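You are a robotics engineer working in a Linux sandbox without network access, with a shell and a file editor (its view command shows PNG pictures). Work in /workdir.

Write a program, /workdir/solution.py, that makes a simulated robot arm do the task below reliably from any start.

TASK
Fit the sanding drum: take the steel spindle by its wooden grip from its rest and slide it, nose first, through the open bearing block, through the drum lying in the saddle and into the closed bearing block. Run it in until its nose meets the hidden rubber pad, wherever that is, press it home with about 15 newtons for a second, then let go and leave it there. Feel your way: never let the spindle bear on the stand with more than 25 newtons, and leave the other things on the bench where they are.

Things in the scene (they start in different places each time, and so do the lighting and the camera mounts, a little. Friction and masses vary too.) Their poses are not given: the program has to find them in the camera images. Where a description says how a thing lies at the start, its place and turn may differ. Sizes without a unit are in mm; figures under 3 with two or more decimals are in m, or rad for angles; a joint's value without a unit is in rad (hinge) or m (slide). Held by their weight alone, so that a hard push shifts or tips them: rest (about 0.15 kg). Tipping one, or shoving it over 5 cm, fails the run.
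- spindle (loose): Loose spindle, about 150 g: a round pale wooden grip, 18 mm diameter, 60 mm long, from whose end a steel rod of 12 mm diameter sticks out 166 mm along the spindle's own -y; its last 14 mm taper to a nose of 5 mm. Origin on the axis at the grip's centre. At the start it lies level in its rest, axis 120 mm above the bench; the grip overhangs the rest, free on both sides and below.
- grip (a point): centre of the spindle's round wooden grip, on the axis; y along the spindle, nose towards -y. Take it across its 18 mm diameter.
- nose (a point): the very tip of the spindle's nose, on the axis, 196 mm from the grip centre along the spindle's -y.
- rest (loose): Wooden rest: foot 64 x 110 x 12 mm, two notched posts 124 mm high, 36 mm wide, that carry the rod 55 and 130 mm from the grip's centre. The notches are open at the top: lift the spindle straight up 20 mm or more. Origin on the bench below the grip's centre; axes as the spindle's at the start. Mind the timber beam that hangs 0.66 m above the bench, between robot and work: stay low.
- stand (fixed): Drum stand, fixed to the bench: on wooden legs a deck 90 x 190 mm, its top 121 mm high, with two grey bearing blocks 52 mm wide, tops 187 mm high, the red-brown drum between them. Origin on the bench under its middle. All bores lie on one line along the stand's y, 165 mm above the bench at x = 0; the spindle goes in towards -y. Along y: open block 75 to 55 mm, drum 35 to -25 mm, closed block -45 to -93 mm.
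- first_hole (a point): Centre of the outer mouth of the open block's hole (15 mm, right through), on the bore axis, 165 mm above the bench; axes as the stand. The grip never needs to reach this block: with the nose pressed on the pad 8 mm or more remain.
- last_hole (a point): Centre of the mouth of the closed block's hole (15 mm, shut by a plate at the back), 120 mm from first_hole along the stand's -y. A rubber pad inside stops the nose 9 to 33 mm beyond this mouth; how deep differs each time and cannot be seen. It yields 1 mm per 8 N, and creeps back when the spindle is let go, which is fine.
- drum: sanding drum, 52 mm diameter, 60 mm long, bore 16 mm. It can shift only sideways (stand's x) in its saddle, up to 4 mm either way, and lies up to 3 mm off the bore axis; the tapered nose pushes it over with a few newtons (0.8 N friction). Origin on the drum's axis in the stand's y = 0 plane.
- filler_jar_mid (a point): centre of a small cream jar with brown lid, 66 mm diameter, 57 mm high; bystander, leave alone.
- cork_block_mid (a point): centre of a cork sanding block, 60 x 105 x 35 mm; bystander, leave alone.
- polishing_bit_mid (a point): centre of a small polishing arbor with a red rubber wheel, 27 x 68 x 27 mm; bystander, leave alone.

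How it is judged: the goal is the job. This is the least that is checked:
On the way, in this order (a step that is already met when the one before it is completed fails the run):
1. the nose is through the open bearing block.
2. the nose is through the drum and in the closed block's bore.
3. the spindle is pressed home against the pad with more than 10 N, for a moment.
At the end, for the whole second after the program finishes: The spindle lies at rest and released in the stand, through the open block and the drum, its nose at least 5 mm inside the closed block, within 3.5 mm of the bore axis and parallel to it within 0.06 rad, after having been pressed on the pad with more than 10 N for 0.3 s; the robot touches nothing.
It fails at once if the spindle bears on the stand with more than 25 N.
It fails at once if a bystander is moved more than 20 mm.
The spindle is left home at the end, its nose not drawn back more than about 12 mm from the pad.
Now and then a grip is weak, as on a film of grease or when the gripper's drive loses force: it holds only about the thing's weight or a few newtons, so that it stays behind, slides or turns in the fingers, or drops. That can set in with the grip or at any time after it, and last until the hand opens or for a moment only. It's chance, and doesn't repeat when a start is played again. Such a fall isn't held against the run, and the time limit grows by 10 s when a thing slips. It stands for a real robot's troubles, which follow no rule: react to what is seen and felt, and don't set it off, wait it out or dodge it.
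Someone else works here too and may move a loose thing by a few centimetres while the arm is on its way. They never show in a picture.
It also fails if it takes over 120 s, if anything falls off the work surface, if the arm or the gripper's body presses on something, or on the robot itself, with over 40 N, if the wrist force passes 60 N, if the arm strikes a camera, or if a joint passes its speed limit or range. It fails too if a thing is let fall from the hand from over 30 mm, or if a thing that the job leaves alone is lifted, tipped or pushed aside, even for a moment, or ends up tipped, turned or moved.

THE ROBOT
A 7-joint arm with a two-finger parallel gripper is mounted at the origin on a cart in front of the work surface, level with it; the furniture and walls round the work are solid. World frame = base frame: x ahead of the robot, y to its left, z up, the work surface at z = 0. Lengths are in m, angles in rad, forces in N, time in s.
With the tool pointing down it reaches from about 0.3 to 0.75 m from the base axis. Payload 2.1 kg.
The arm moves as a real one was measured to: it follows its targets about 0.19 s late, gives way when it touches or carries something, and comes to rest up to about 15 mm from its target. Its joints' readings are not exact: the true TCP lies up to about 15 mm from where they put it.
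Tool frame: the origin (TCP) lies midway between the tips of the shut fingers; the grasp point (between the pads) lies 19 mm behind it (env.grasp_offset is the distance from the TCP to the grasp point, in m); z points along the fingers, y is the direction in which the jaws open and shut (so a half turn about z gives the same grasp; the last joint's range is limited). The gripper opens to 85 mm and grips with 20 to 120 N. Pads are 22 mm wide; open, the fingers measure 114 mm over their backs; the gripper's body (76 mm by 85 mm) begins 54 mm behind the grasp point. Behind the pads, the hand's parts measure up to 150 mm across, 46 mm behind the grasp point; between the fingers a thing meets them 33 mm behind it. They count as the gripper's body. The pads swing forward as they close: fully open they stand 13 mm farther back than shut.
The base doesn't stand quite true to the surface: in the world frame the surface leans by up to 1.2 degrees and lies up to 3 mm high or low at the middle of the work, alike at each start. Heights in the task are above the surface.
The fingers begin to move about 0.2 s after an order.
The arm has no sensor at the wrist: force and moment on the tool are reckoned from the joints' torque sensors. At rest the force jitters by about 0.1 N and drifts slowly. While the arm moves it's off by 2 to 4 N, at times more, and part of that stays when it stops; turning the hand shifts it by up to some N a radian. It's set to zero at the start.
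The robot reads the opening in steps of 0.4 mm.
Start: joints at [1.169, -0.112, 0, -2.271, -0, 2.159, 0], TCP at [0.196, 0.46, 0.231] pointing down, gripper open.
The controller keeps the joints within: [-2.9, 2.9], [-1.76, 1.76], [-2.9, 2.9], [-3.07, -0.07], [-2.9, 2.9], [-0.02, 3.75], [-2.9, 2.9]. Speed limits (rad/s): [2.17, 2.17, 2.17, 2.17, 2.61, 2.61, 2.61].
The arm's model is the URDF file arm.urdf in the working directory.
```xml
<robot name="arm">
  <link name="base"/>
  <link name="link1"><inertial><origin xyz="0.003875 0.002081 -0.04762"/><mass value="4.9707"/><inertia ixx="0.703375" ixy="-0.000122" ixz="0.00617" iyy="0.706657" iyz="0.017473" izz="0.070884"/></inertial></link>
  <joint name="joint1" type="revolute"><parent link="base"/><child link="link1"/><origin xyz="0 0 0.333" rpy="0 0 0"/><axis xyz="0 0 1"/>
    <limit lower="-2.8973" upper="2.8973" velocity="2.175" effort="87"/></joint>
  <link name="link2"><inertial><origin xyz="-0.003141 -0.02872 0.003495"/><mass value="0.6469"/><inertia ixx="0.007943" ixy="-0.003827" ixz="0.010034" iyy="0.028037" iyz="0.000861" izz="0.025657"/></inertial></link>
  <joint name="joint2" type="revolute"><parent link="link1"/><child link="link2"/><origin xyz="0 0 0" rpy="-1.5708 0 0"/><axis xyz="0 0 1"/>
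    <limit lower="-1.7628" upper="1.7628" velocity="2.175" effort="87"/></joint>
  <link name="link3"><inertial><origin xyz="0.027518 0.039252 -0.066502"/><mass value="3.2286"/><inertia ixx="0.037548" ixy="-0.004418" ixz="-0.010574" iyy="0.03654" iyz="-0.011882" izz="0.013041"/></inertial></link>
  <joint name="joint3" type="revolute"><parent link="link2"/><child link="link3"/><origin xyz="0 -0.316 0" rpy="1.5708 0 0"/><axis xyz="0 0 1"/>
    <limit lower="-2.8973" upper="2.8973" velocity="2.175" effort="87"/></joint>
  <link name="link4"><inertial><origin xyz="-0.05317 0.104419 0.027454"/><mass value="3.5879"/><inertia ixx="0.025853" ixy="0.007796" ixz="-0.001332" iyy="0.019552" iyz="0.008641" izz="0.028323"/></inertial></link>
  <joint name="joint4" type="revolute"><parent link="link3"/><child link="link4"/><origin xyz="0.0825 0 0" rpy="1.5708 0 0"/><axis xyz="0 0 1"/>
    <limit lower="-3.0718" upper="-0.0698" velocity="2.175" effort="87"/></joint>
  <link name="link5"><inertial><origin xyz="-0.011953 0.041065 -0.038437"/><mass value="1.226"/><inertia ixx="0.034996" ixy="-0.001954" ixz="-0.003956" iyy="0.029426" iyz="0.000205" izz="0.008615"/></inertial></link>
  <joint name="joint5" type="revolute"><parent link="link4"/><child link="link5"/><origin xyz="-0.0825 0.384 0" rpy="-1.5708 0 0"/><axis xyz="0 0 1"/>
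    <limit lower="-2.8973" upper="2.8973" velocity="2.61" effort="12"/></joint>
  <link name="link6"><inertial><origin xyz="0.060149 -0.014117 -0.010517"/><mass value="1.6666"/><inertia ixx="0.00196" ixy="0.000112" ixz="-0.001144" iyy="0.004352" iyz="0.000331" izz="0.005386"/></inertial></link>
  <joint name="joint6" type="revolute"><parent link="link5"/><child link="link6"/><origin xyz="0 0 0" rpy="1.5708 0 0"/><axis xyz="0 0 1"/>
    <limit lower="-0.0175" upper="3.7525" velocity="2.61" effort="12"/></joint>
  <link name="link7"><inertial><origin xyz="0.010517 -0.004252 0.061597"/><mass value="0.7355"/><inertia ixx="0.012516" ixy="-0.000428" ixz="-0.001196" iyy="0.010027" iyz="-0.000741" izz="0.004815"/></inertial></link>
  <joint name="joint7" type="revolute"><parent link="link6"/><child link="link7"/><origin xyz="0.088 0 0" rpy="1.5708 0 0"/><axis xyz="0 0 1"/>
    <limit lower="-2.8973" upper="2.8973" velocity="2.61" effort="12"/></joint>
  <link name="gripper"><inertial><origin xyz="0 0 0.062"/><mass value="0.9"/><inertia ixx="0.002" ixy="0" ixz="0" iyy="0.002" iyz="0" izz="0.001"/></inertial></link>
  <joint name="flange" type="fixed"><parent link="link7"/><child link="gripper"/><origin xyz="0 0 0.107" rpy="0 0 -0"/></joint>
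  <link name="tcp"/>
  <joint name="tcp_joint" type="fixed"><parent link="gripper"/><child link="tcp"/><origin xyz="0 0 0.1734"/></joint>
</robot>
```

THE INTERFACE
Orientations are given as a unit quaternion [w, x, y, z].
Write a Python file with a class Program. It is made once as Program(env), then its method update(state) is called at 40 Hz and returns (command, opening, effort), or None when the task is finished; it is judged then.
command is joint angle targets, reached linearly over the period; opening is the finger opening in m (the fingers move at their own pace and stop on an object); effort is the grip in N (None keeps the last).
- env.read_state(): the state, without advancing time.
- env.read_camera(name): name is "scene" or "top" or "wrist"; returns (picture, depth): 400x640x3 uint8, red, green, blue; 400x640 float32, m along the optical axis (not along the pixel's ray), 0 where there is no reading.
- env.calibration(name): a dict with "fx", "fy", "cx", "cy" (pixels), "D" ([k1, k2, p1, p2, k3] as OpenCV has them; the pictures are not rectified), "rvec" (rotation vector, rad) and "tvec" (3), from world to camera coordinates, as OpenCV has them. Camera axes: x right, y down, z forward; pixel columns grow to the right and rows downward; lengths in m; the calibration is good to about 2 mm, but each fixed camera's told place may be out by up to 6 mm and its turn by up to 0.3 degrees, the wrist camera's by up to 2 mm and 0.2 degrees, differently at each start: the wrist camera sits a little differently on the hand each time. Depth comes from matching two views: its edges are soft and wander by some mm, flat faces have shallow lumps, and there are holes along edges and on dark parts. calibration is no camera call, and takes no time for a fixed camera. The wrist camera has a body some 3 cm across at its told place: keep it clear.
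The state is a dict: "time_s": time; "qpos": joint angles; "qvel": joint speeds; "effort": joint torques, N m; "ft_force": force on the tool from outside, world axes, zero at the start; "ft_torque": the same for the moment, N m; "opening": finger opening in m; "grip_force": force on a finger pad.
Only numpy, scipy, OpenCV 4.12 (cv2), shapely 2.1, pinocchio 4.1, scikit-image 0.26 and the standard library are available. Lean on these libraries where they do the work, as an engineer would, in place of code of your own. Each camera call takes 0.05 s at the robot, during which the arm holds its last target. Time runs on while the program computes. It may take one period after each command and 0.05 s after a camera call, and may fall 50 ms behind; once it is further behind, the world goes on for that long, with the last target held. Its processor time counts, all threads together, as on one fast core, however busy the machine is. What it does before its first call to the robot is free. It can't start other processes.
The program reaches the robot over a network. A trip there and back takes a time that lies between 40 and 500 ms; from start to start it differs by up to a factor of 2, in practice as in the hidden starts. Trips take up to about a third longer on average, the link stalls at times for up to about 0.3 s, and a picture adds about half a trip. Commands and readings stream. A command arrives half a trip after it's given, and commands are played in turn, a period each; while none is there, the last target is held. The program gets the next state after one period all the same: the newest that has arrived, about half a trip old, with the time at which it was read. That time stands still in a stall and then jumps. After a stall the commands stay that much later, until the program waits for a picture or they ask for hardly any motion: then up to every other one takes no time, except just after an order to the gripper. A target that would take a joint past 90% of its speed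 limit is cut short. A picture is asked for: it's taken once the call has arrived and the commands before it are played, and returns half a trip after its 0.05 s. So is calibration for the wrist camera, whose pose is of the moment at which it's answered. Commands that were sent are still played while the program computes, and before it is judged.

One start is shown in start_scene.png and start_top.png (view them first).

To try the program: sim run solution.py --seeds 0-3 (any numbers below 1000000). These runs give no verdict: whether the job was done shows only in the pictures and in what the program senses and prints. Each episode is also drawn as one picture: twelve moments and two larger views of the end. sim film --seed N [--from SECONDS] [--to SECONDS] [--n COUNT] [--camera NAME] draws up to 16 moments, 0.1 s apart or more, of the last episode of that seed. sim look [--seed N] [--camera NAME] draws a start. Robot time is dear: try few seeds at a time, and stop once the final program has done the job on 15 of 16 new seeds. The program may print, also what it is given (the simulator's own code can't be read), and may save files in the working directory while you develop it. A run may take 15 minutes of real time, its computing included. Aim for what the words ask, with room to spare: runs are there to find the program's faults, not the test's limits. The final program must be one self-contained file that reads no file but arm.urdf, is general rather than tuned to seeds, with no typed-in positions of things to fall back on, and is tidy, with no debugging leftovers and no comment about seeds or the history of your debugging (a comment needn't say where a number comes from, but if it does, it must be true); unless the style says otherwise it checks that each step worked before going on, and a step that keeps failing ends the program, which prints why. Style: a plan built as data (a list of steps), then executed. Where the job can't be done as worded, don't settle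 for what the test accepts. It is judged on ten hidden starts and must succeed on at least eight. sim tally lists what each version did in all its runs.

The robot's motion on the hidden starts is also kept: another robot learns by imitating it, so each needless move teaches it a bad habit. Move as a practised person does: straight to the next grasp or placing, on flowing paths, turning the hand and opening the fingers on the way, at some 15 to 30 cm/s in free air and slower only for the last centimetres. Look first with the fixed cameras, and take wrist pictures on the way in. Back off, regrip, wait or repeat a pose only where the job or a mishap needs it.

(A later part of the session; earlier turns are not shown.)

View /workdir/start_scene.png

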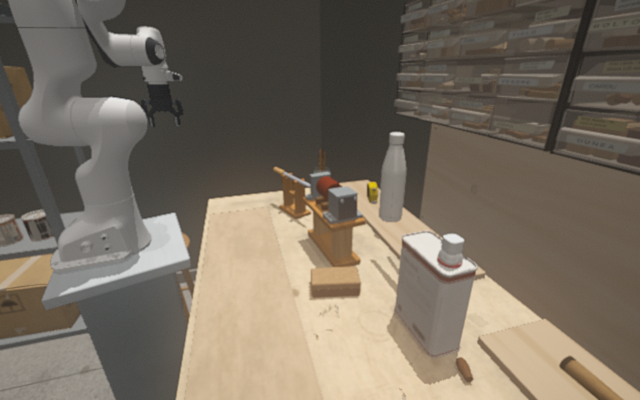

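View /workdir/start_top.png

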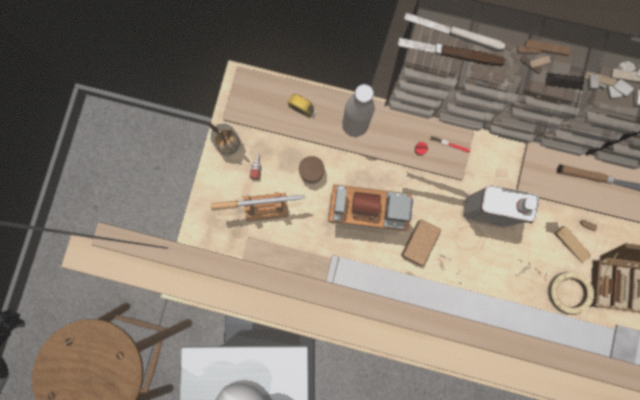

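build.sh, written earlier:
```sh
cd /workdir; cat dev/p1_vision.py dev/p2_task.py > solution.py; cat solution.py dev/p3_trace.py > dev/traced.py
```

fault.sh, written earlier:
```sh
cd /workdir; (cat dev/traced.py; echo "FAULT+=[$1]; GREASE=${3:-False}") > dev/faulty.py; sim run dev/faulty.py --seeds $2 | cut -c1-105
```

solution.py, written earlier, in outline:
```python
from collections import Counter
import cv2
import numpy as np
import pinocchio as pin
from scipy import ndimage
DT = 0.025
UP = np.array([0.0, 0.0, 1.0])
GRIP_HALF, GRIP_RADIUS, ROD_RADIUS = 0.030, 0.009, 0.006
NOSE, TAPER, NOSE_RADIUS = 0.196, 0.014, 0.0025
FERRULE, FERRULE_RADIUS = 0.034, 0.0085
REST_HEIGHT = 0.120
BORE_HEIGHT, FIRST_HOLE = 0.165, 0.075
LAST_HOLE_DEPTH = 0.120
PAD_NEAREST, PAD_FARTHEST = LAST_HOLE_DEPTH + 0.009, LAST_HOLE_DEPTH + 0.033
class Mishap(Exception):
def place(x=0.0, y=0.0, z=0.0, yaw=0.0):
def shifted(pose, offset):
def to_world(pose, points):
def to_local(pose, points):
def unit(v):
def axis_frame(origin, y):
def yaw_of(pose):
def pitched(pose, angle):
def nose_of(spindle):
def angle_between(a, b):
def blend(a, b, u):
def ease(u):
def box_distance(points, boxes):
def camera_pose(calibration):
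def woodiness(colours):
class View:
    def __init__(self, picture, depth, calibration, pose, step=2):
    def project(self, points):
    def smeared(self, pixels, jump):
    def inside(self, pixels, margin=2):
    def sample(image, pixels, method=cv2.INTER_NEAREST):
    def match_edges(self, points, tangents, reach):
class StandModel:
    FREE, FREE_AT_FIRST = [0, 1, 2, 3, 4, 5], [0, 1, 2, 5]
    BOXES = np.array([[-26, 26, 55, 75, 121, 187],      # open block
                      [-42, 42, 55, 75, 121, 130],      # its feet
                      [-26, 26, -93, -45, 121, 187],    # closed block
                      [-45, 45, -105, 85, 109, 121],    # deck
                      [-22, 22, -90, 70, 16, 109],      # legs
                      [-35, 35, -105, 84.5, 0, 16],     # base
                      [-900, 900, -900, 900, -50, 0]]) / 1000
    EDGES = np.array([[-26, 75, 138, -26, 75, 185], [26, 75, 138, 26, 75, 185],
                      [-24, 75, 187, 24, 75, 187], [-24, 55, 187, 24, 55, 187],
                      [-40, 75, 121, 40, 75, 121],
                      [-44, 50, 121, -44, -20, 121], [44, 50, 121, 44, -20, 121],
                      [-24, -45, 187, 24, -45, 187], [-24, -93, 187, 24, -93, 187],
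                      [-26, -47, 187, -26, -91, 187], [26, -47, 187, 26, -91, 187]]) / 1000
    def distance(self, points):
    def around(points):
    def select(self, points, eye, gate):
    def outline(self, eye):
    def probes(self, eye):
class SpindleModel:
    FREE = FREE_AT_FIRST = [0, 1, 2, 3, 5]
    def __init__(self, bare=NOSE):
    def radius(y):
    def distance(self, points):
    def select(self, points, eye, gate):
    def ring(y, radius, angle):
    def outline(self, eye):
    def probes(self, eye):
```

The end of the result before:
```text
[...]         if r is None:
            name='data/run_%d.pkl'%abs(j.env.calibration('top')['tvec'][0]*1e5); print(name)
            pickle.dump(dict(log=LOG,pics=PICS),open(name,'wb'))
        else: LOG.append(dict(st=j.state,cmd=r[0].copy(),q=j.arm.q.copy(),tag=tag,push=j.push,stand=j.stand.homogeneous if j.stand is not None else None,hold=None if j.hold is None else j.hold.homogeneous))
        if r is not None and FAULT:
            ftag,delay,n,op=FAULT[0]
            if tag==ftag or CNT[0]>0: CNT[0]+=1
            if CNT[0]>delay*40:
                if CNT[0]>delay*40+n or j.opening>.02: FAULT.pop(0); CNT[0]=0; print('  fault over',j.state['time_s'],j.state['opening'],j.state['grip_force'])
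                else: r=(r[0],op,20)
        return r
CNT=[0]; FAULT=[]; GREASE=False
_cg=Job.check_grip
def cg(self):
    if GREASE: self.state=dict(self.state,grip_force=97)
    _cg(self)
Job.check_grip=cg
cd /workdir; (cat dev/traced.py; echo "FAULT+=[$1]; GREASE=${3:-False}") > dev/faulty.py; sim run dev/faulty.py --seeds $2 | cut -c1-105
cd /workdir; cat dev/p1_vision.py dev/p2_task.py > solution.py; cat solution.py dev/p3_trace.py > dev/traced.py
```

```bash
cd /workdir && sed -n 318,348p dev/p2_task.py; sim tally; python dev/t6.py | tail -20
```

```bash
cd /workdir && sh dev/build.sh && sh dev/fault.sh "('carry',0.9,16,0.025)" 1; sh dev/fault.sh "('carry',0.1,400,0.0179)" 3
```

```text
    def hand_pose(self, spindle, pitch):
        """The TCP's pose for taking a spindle by its grip, with the fingertips above the bench."""
        s, c = np.sin(pitch), np.cos(pitch)
        rotation = np.array([[0, 1, 0], [c, 0, -s], [-s, 0, -c]])
        pose = spindle * pin.SE3(rotation, [0, BACKSET, 0] + self.env.grasp_offset * rotation[:, 2])
        if self.height_of(spindle) > 0.03:
            return pose
        lowest = to_world(pose, [[-0.011, 0, 0], [0.011, 0, 0]])[:, 2].min()
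        return shifted(pose, (spindle.translation[2] - GRIP_RADIUS + 0.0025 - lowest) * UP)

    def choose_pitch(self):
        if self.height_of(self.spindle) > 0.09:
            return PITCH
        self.map_bench(self.spindle)
        room = [self.bench.clearance(to_world(self.hand_pose(self.spindle, pitch), HAND[2:, :3]),
                                     HAND[2:, 3]).min() for pitch in BENCH_PITCHES]
        if max(room) < -0.01:
            raise Mishap("the hand has no room at the grip")
        return BENCH_PITCHES[np.argmax(np.minimum(room, 0.01))]

    # The steps

    def survey(self):
        """Find the stand and the spindle with the top camera."""
        self.arm.q = np.array(self.state["qpos"])
        self.lens = self.env.calibration("wrist")
        self.mount = self.hand().inverse() * camera_pose(self.lens)
        top = self.env.calibration("top")
        self.bench = BenchMap(View(*self.env.read_camera("top"), top, camera_pose(top), step=1))
        self.stand = self.bench.find_stand()
        self.spindle = self.bench.find_spindle()
versions 1-5: 20 runs
version 6, dev/traced.py: 4 runs, on seeds 4,7-9; peak wrist force 17 N, highest fall 0 mm, largest shift of a thing to be left alone 2 mm
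version 7, dev/faulty.py: 1 runs, on seeds 2; peak wrist force 17 N, highest fall 0 mm, largest shift of a thing to be left alone 0 mm
version 8, dev/faulty.py: 1 runs, on seeds 2; peak wrist force 16 N, highest fall 3 mm, largest shift of a thing to be left alone 0 mm
version 9, dev/faulty.py: 1 runs, on seeds 6; peak wrist force 35 N, highest fall 110 mm, largest shift of a thing to be left alone 104 mm
version 10, dev/faulty.py: 1 runs, on seeds 6; peak wrist force 3 N, highest fall 129 mm, largest shift of a thing to be left alone 1 mm
version 11, dev/faulty.py: 1 runs, on seeds 7; peak wrist force 21 N, highest fall 8 mm, largest shift of a thing to be left alone 33 mm
version 12, dev/faulty.py: 1 runs, on seeds 8; peak wrist force 44 N, highest fall 0 mm, largest shift of a thing to be left alone 0 mm
version 13, dev/faulty.py: 1 runs, on seeds 10; peak wrist force 16 N, highest fall 6 mm, largest shift of a thing to be left alone 2 mm
version 14, dev/faulty.py: 1 runs, on seeds 8; peak wrist force 16 N, highest fall 0 mm, largest shift of a thing to be left alone 0 mm
version 15, dev/faulty.py: 1 runs, on seeds 11; peak wrist force 16 N, highest fall 1 mm, largest shift of a thing to be left alone 0 mm
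version 16, dev/faulty.py: 1 runs, on seeds 1; peak wrist force 3 N, highest fall 120 mm, largest shift of a thing to be left alone 14 mm
version 17, dev/faulty.py: 1 runs, on seeds 3; peak wrist force 8 N, highest fall 774 mm, largest shift of a thing to be left alone 162 mm
The program as it stands hasn't run.
0 [0.025 0.025 0.   ] 0.9 merit 0.214 of 0.285 0.9s
1 [-0.025 -0.075  0.   ] 0.6 merit 0.209 of 0.285 1.0s
   pitch 0.7853981633974483
2 [0.05 0.05 0.  ] -0.0 merit 0.278 of 0.285 1.2s
3 [-0.025 -0.05   0.   ] 0.3 merit 0.232 of 0.285 0.8s
4 [ 0.075 -0.05   0.   ] -0.6 merit 0.267 of 0.285 0.9s
5 [-0.05 -0.1   0.  ] -0.3 merit 0.157 of 0.285 0.9s
6 [ 0.075 -0.075  0.   ] -0.6 merit 0.224 of 0.285 0.8s
    the hand has no room at the grip
7 [-0.05 -0.    0.  ] -0.0 merit 0.234 of 0.285 0.9s
```

```text
seed 1: ran (26.48 s, 0.81 s of it while the program computed)
  peaks (forces smoothed over 0.04 s; joint_speed as a share of its limit): {'wrist_N': 15.65, 'joint_spe
  printed:
    0.00 survey 
    0.88 approach 
    3.42 grasp shift [7.3 0.3 4.1] at [488.1 122.4 124.1] yaw 0.51
    5.08 lift nose [102.4  37.3 -46.3] axis [-483.6    0.     0. ] hold [  -1.6   -0.3  -14.6  341.4   -2
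    6.05 carry nose [102.4  39.2 -15. ] axis [-483.8    0.     8.5] hold [  -1.5    1.1  -13.   337.5    
    Trouble in sight: the spindle has left the fingers.
    7.60 set_down nose [-3.  26.1 -2.9] axis [3.8 0.  6.1] hold [  -1.5    1.1  -13.   337.5    5.2 -941.
      fault over 8.0333 0.025063000000000002 0.0
    Trouble in set_down: the spindle has dropped.
    8.51 search 
    9.80 approach 
    11.50 grasp shift [ -71.2   10.  -105.7] at [409.7 132.1  14.3] yaw 0.22
    12.97 lift nose [ -31.3   31.2 -162.5] axis [-222.4    0.    27.1] hold [   6.2   -1.1   -5.1  707.8 
    14.67 carry nose [-31.1  34.3 -23.2] axis [-214.5    0.    50.8] hold [   7.3    0.9   -4.9  693.2   
    16.09 sight nose [ 1.9  2.2 55. ] axis [-1.   0.  -0.8] hold [   7.4    0.9   -4.8  691.9    8.4 -721
    16.88 insert nose [ 0.8 29.7 17.7] axis [-2.6  0.   2.5] hold [   7.4    0.9   -4.8  691.9    8.4 -72
    21.36 press nose [   0.4 -149.4   -4.2] axis [-3.9  0.  16.2] hold [   7.4    0.9   -4.8  691.9    8.
    Pressed home with 12.7 to 15.3 N, 29.7 mm inside the closed block.
    22.98 release nose [   1.1 -150.3    0.1] axis [1.5 0.  1.6] hold [   7.5    0.9   -5.   718.9   15.8
    24.52 inspect 
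    Left 28.0 mm inside the closed block.
    25.01  
    data/run_14995.pkl
seed 1 drawn, picture: /workdir/pics/film_36_1.png
1 run
seed 3: ran (28.42 s, 1.24 s of it while the program computed)
  peaks (forces smoothed over 0.04 s; joint_speed as a share of its limit): {'wrist_N': 15.4, 'joint_spee
  printed:
    0.00 survey 
    0.97 approach 
    3.76 grasp shift [5.8 9.3 7.9] at [509.1 109.2 127.9] yaw -0.15
    5.35 lift nose [ 22.4  76.5 -45.8] axis [103.9   0.   -2.3] hold [  -0.9    0.8  -15.9  343.4   -1.7 
    6.38 carry nose [ 23.   78.6 -16.2] axis [106.7   0.    6.8] hold [   0.    -0.1  -14.7  340.7    1.7
    Trouble in carry: the grip has gone weak.
    7.08 set_down nose [20.7 68.4 -6.6] axis [69.  0. 11.] hold [   0.    -0.1  -14.7  340.7    1.7 -940.
      fault over 11.5667 0.018003 2.182845063507557
    12.75 grasp shift [ -91.9  -16.2 -110.1] at [411.4  83.7   9.9] yaw 0.29
    14.13 lift nose [  10.9   57.1 -167. ] axis [-324.9    0.    26.2] hold [   0.9   -0.3   -1.9  866.4 
    15.97 carry nose [ 12.3  57.4 -25.9] axis [-320.2    0.    63.9] hold [   1.2   -0.6   -1.3  852.9   
    17.73 sight nose [  3.  -55.4  56. ] axis [-9.3  0.   8.7] hold [   1.3   -0.5   -1.4  852.4    2.6 -
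    18.83 insert nose [-2.  32.7 29. ] axis [-8.5  0.   6.5] hold [   1.3   -0.5   -1.4  852.4    2.6 -52
    23.08 press nose [  -1.3 -135.8   -5. ] axis [ 0.7  0.  10.1] hold [   1.3   -0.5   -1.4  852.4    2.
    Pressed home with 14.0 to 15.1 N, 17.1 mm inside the closed block.
    24.78 release nose [  -0.8 -137.4   -0.4] axis [11.7  0.  -7.8] hold [   1.3   -0.5   -1.5  867.9   1
    26.38 inspect 
    Left 15.1 mm inside the closed block.
    26.90  
    data/run_14794.pkl
seed 3 drawn, picture: /workdir/pics/film_37_3.png
1 run
```

View /workdir/pics/film_37_3.png

```bash
cd /workdir && sim tally | tail -4
```

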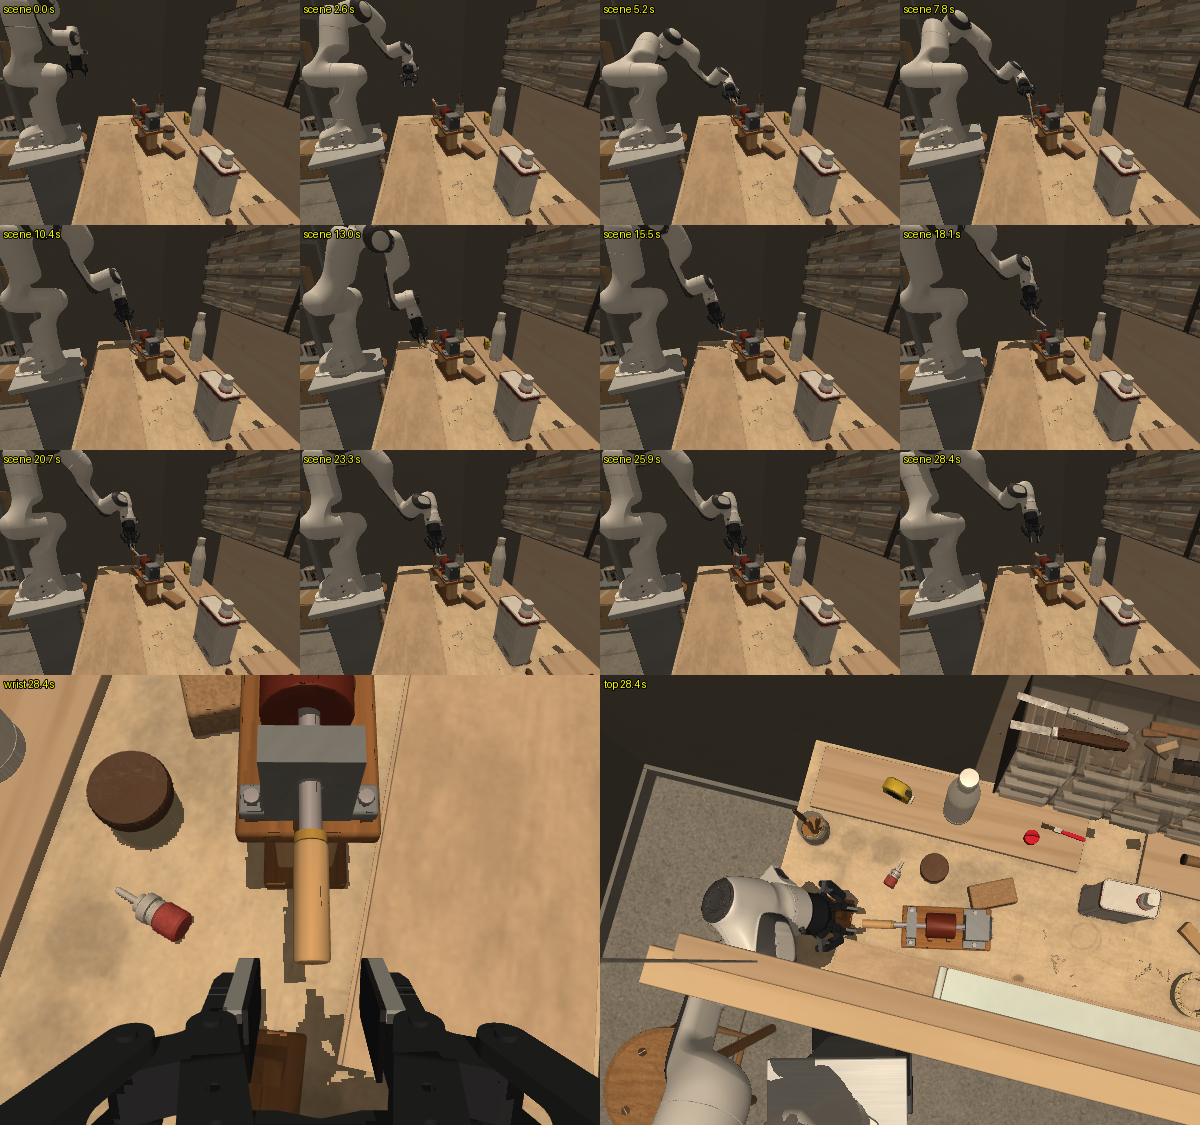

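```text
version 17, dev/faulty.py: 1 runs, on seeds 3; peak wrist force 8 N, highest fall 774 mm, largest shift of a thing to be left alone 162 mm
version 18, dev/faulty.py: 1 runs, on seeds 1; peak wrist force 16 N, highest fall 107 mm, largest shift of a thing to be left alone 15 mm
version 19, dev/faulty.py: 1 runs, on seeds 3; peak wrist force 15 N, highest fall 10 mm, largest shift of a thing to be left alone 0 mm
The program as it stands hasn't run.
```

```bash
cd /workdir && cat dev/t6.py | head -30; cat > dev/t7.py <<'E'
import pickle,glob,sys
sys.path.insert(0,'.')
from solution import *
np.set_printoptions(precision=3,suppress=True,linewidth=200)
for f in sorted(glob.glob('data/run_*.pkl')):
    L=pickle.load(open(f,'rb'))['log']
    g=[l for l in L if l['tag'] in('grasp','lift')]
    t=np.array([l['st']['time_s'] for l in g]);o=np.array([l['st']['opening'] for l in g]);F=np.array([l['st']['grip_force'] for l in g])
    i=np.argmax(o<0.022); j=np.argmax(F>60)
    a=Arm(); P=a.pose(g[i]['q'])
    print(f,'ticks to firm',j-i,F[i:i+12].round(),P.translation,np.arctan2(P.rotation[0,2],-P.rotation[1,2]).round(2))
E
python dev/t7.py; awk 'length>100' solution.py | wc -l
```

```text
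import sys,pickle,glob,time; sys.path.insert(0,'dev'); sys.path.insert(0,'.')
from solution import *
class Env: grasp_offset=.0187
runs={0:'14314',1:'14995',2:'13836',3:'14794',4:'14682',5:'14729',6:'17574',7:'17197'}
ims=[]
for seed,k in runs.items():
  top=pickle.load(open(f'data/s{seed}.pkl','rb'))['top']; P=pickle.load(open(f'data/run_{k}.pkl','rb'))['pics']
  j=Job(Env()); j.bench=BenchMap(View(*top,camera_pose(top[2]),1)); j.stand=j.bench.find_stand(); j.bench.find_spindle()
  V=lambda p: View(p['picture'],p['depth'],p['lens'],pin.SE3(p['pose']))
  j.view=V(P[0]); j.see_stand(); j.bench.note_rest(j.see_spindle(spindle_guesses(j.view,abs(j.view.points[:,2]-.125)<.03)))
  p=P[min(2,len(P)-1)]; j.view=V(p); j.see_stand(); j.hand=lambda: pin.SE3(p['hand']); held=j.hand()*pin.SE3(p['hold'])
  t=time.time(); j.map_bench(held)
  shifts, turns = np.arange(-0.1, 0.101, 0.025), np.arange(-0.9, 0.91, 0.3)
  way=max((LayDown(held,j.height_of(held),None,(x,y,0),t) for x in shifts for y in shifts for t in turns),key=j.merit)
  print(seed,way.shift.round(3),round(way.turn,2),'merit %.3f of %.3f'%(j.merit(way),.015*19),'%.1fs'%(time.time()-t))
  B=j.bench; H=(B.room==0).sum(0); im=cv2.applyColorMap(np.uint8(H*10),cv2.COLORMAP_TURBO); im[H==0]=230; im[(B.inland==0)&(H==0)]=120
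  im=cv2.resize(im,None,fx=4,fy=4,interpolation=cv2.INTER_NEAREST)
  px=lambda q: tuple(int(v) for v in (((q-B.shift)[:2]-B.CORNER)/B.CELL*4+2)[::-1])
  for u,c in ((0,(0,0,255)),(1,(0,160,0)),(2,(0,0,0))): T=way.at(u); cv2.line(im,px(T.translation),px(nose_of(T)),c,3); cv2.circle(im,px(T.translation),8,c,-1)
  for c,r in zip(to_world(j.hand_pose(way.lying(),BENCH_PITCHES[1]),HAND[:7,:3]),HAND[:7,3]): cv2.circle(im,px(c),int(r*1000),(0,0,0),1)
  if seed in (1,6):
    p=P[-1]; j.view=V(p); j.hand=lambda: pin.SE3(p['hand']); loc=to_local(j.stand,j.view.points)
    j.spindle=j.see_spindle(spindle_guesses(j.view,(STAND.distance(loc)>.004)&(loc[:,2]<.18)&(j.view.ranges>.17)))
    try: print('   pitch',j.choose_pitch())
    except Mishap as e: print('   ',e)
  ims.append(im[::-1,::-1][:,:640])
cv2.imwrite('pics/w.png',np.vstack([np.hstack(ims[i:i+2]) for i in range(0,8,2)]))
data/run_13836.pkl ticks to firm 2 [ 0. 19. 99. 97. 97. 97. 97. 97. 97. 97. 97. 97.] [0.542 0.051 0.117] 0.31
data/run_14229.pkl ticks to firm 1 [ 0. 63. 97. 97. 97. 97. 97. 97. 97. 97. 97. 97.] [0.572 0.037 0.122] -0.2
data/run_14314.pkl ticks to firm 2 [ 0. 19. 97. 97. 97. 97. 97. 97. 97. 97. 97. 97.] [0.561 0.007 0.119] 0.11
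data/run_14682.pkl ticks to firm 1 [ 0. 62. 97. 97. 97. 97. 97. 97. 97. 97. 97. 97.] [0.412 0.159 0.117] 0.72
data/run_14729.pkl ticks to firm 1 [19. 98. 97. 97. 97. 97. 97. 97. 97. 97. 97. 97.] [0.523 0.138 0.122] 0.16
data/run_14794.pkl ticks to firm 1 [ 0. 63. 97. 97. 97. 97. 97. 97. 97. 97. 97. 97.] [0.507 0.097 0.121] -0.15
data/run_14995.pkl ticks to firm 1 [ 0. 62. 97. 97. 97. 97. 97. 97. 97. 97. 97. 97.] [0.494 0.111 0.118] 0.51
data/run_15114.pkl ticks to firm 2 [ 0. 19. 97. 97. 97. 97. 97. 97. 97. 97. 97. 97.] [0.475 0.07  0.118] -0.04
data/run_15725.pkl ticks to firm 1 [ 0. 98. 97. 97. 97. 97. 97. 97. 97. 97. 97. 97.] [0.469 0.109 0.116] 0.34
data/run_16089.pkl ticks to firm 0 [97. 97. 97. 97. 97. 97. 97. 97. 97. 97. 97. 97.] [0.554 0.126 0.12 ] -0.07
data/run_17197.pkl ticks to firm 0 [97. 97. 97. 97. 97. 97. 97. 97. 97. 97. 97. 97.] [ 0.521 -0.005  0.118] -0.02
data/run_17574.pkl ticks to firm 1 [ 0. 99. 97. 97. 97. 97. 97. 97. 97. 97. 97. 97.] [0.513 0.035 0.12 ] -0.21
21
```

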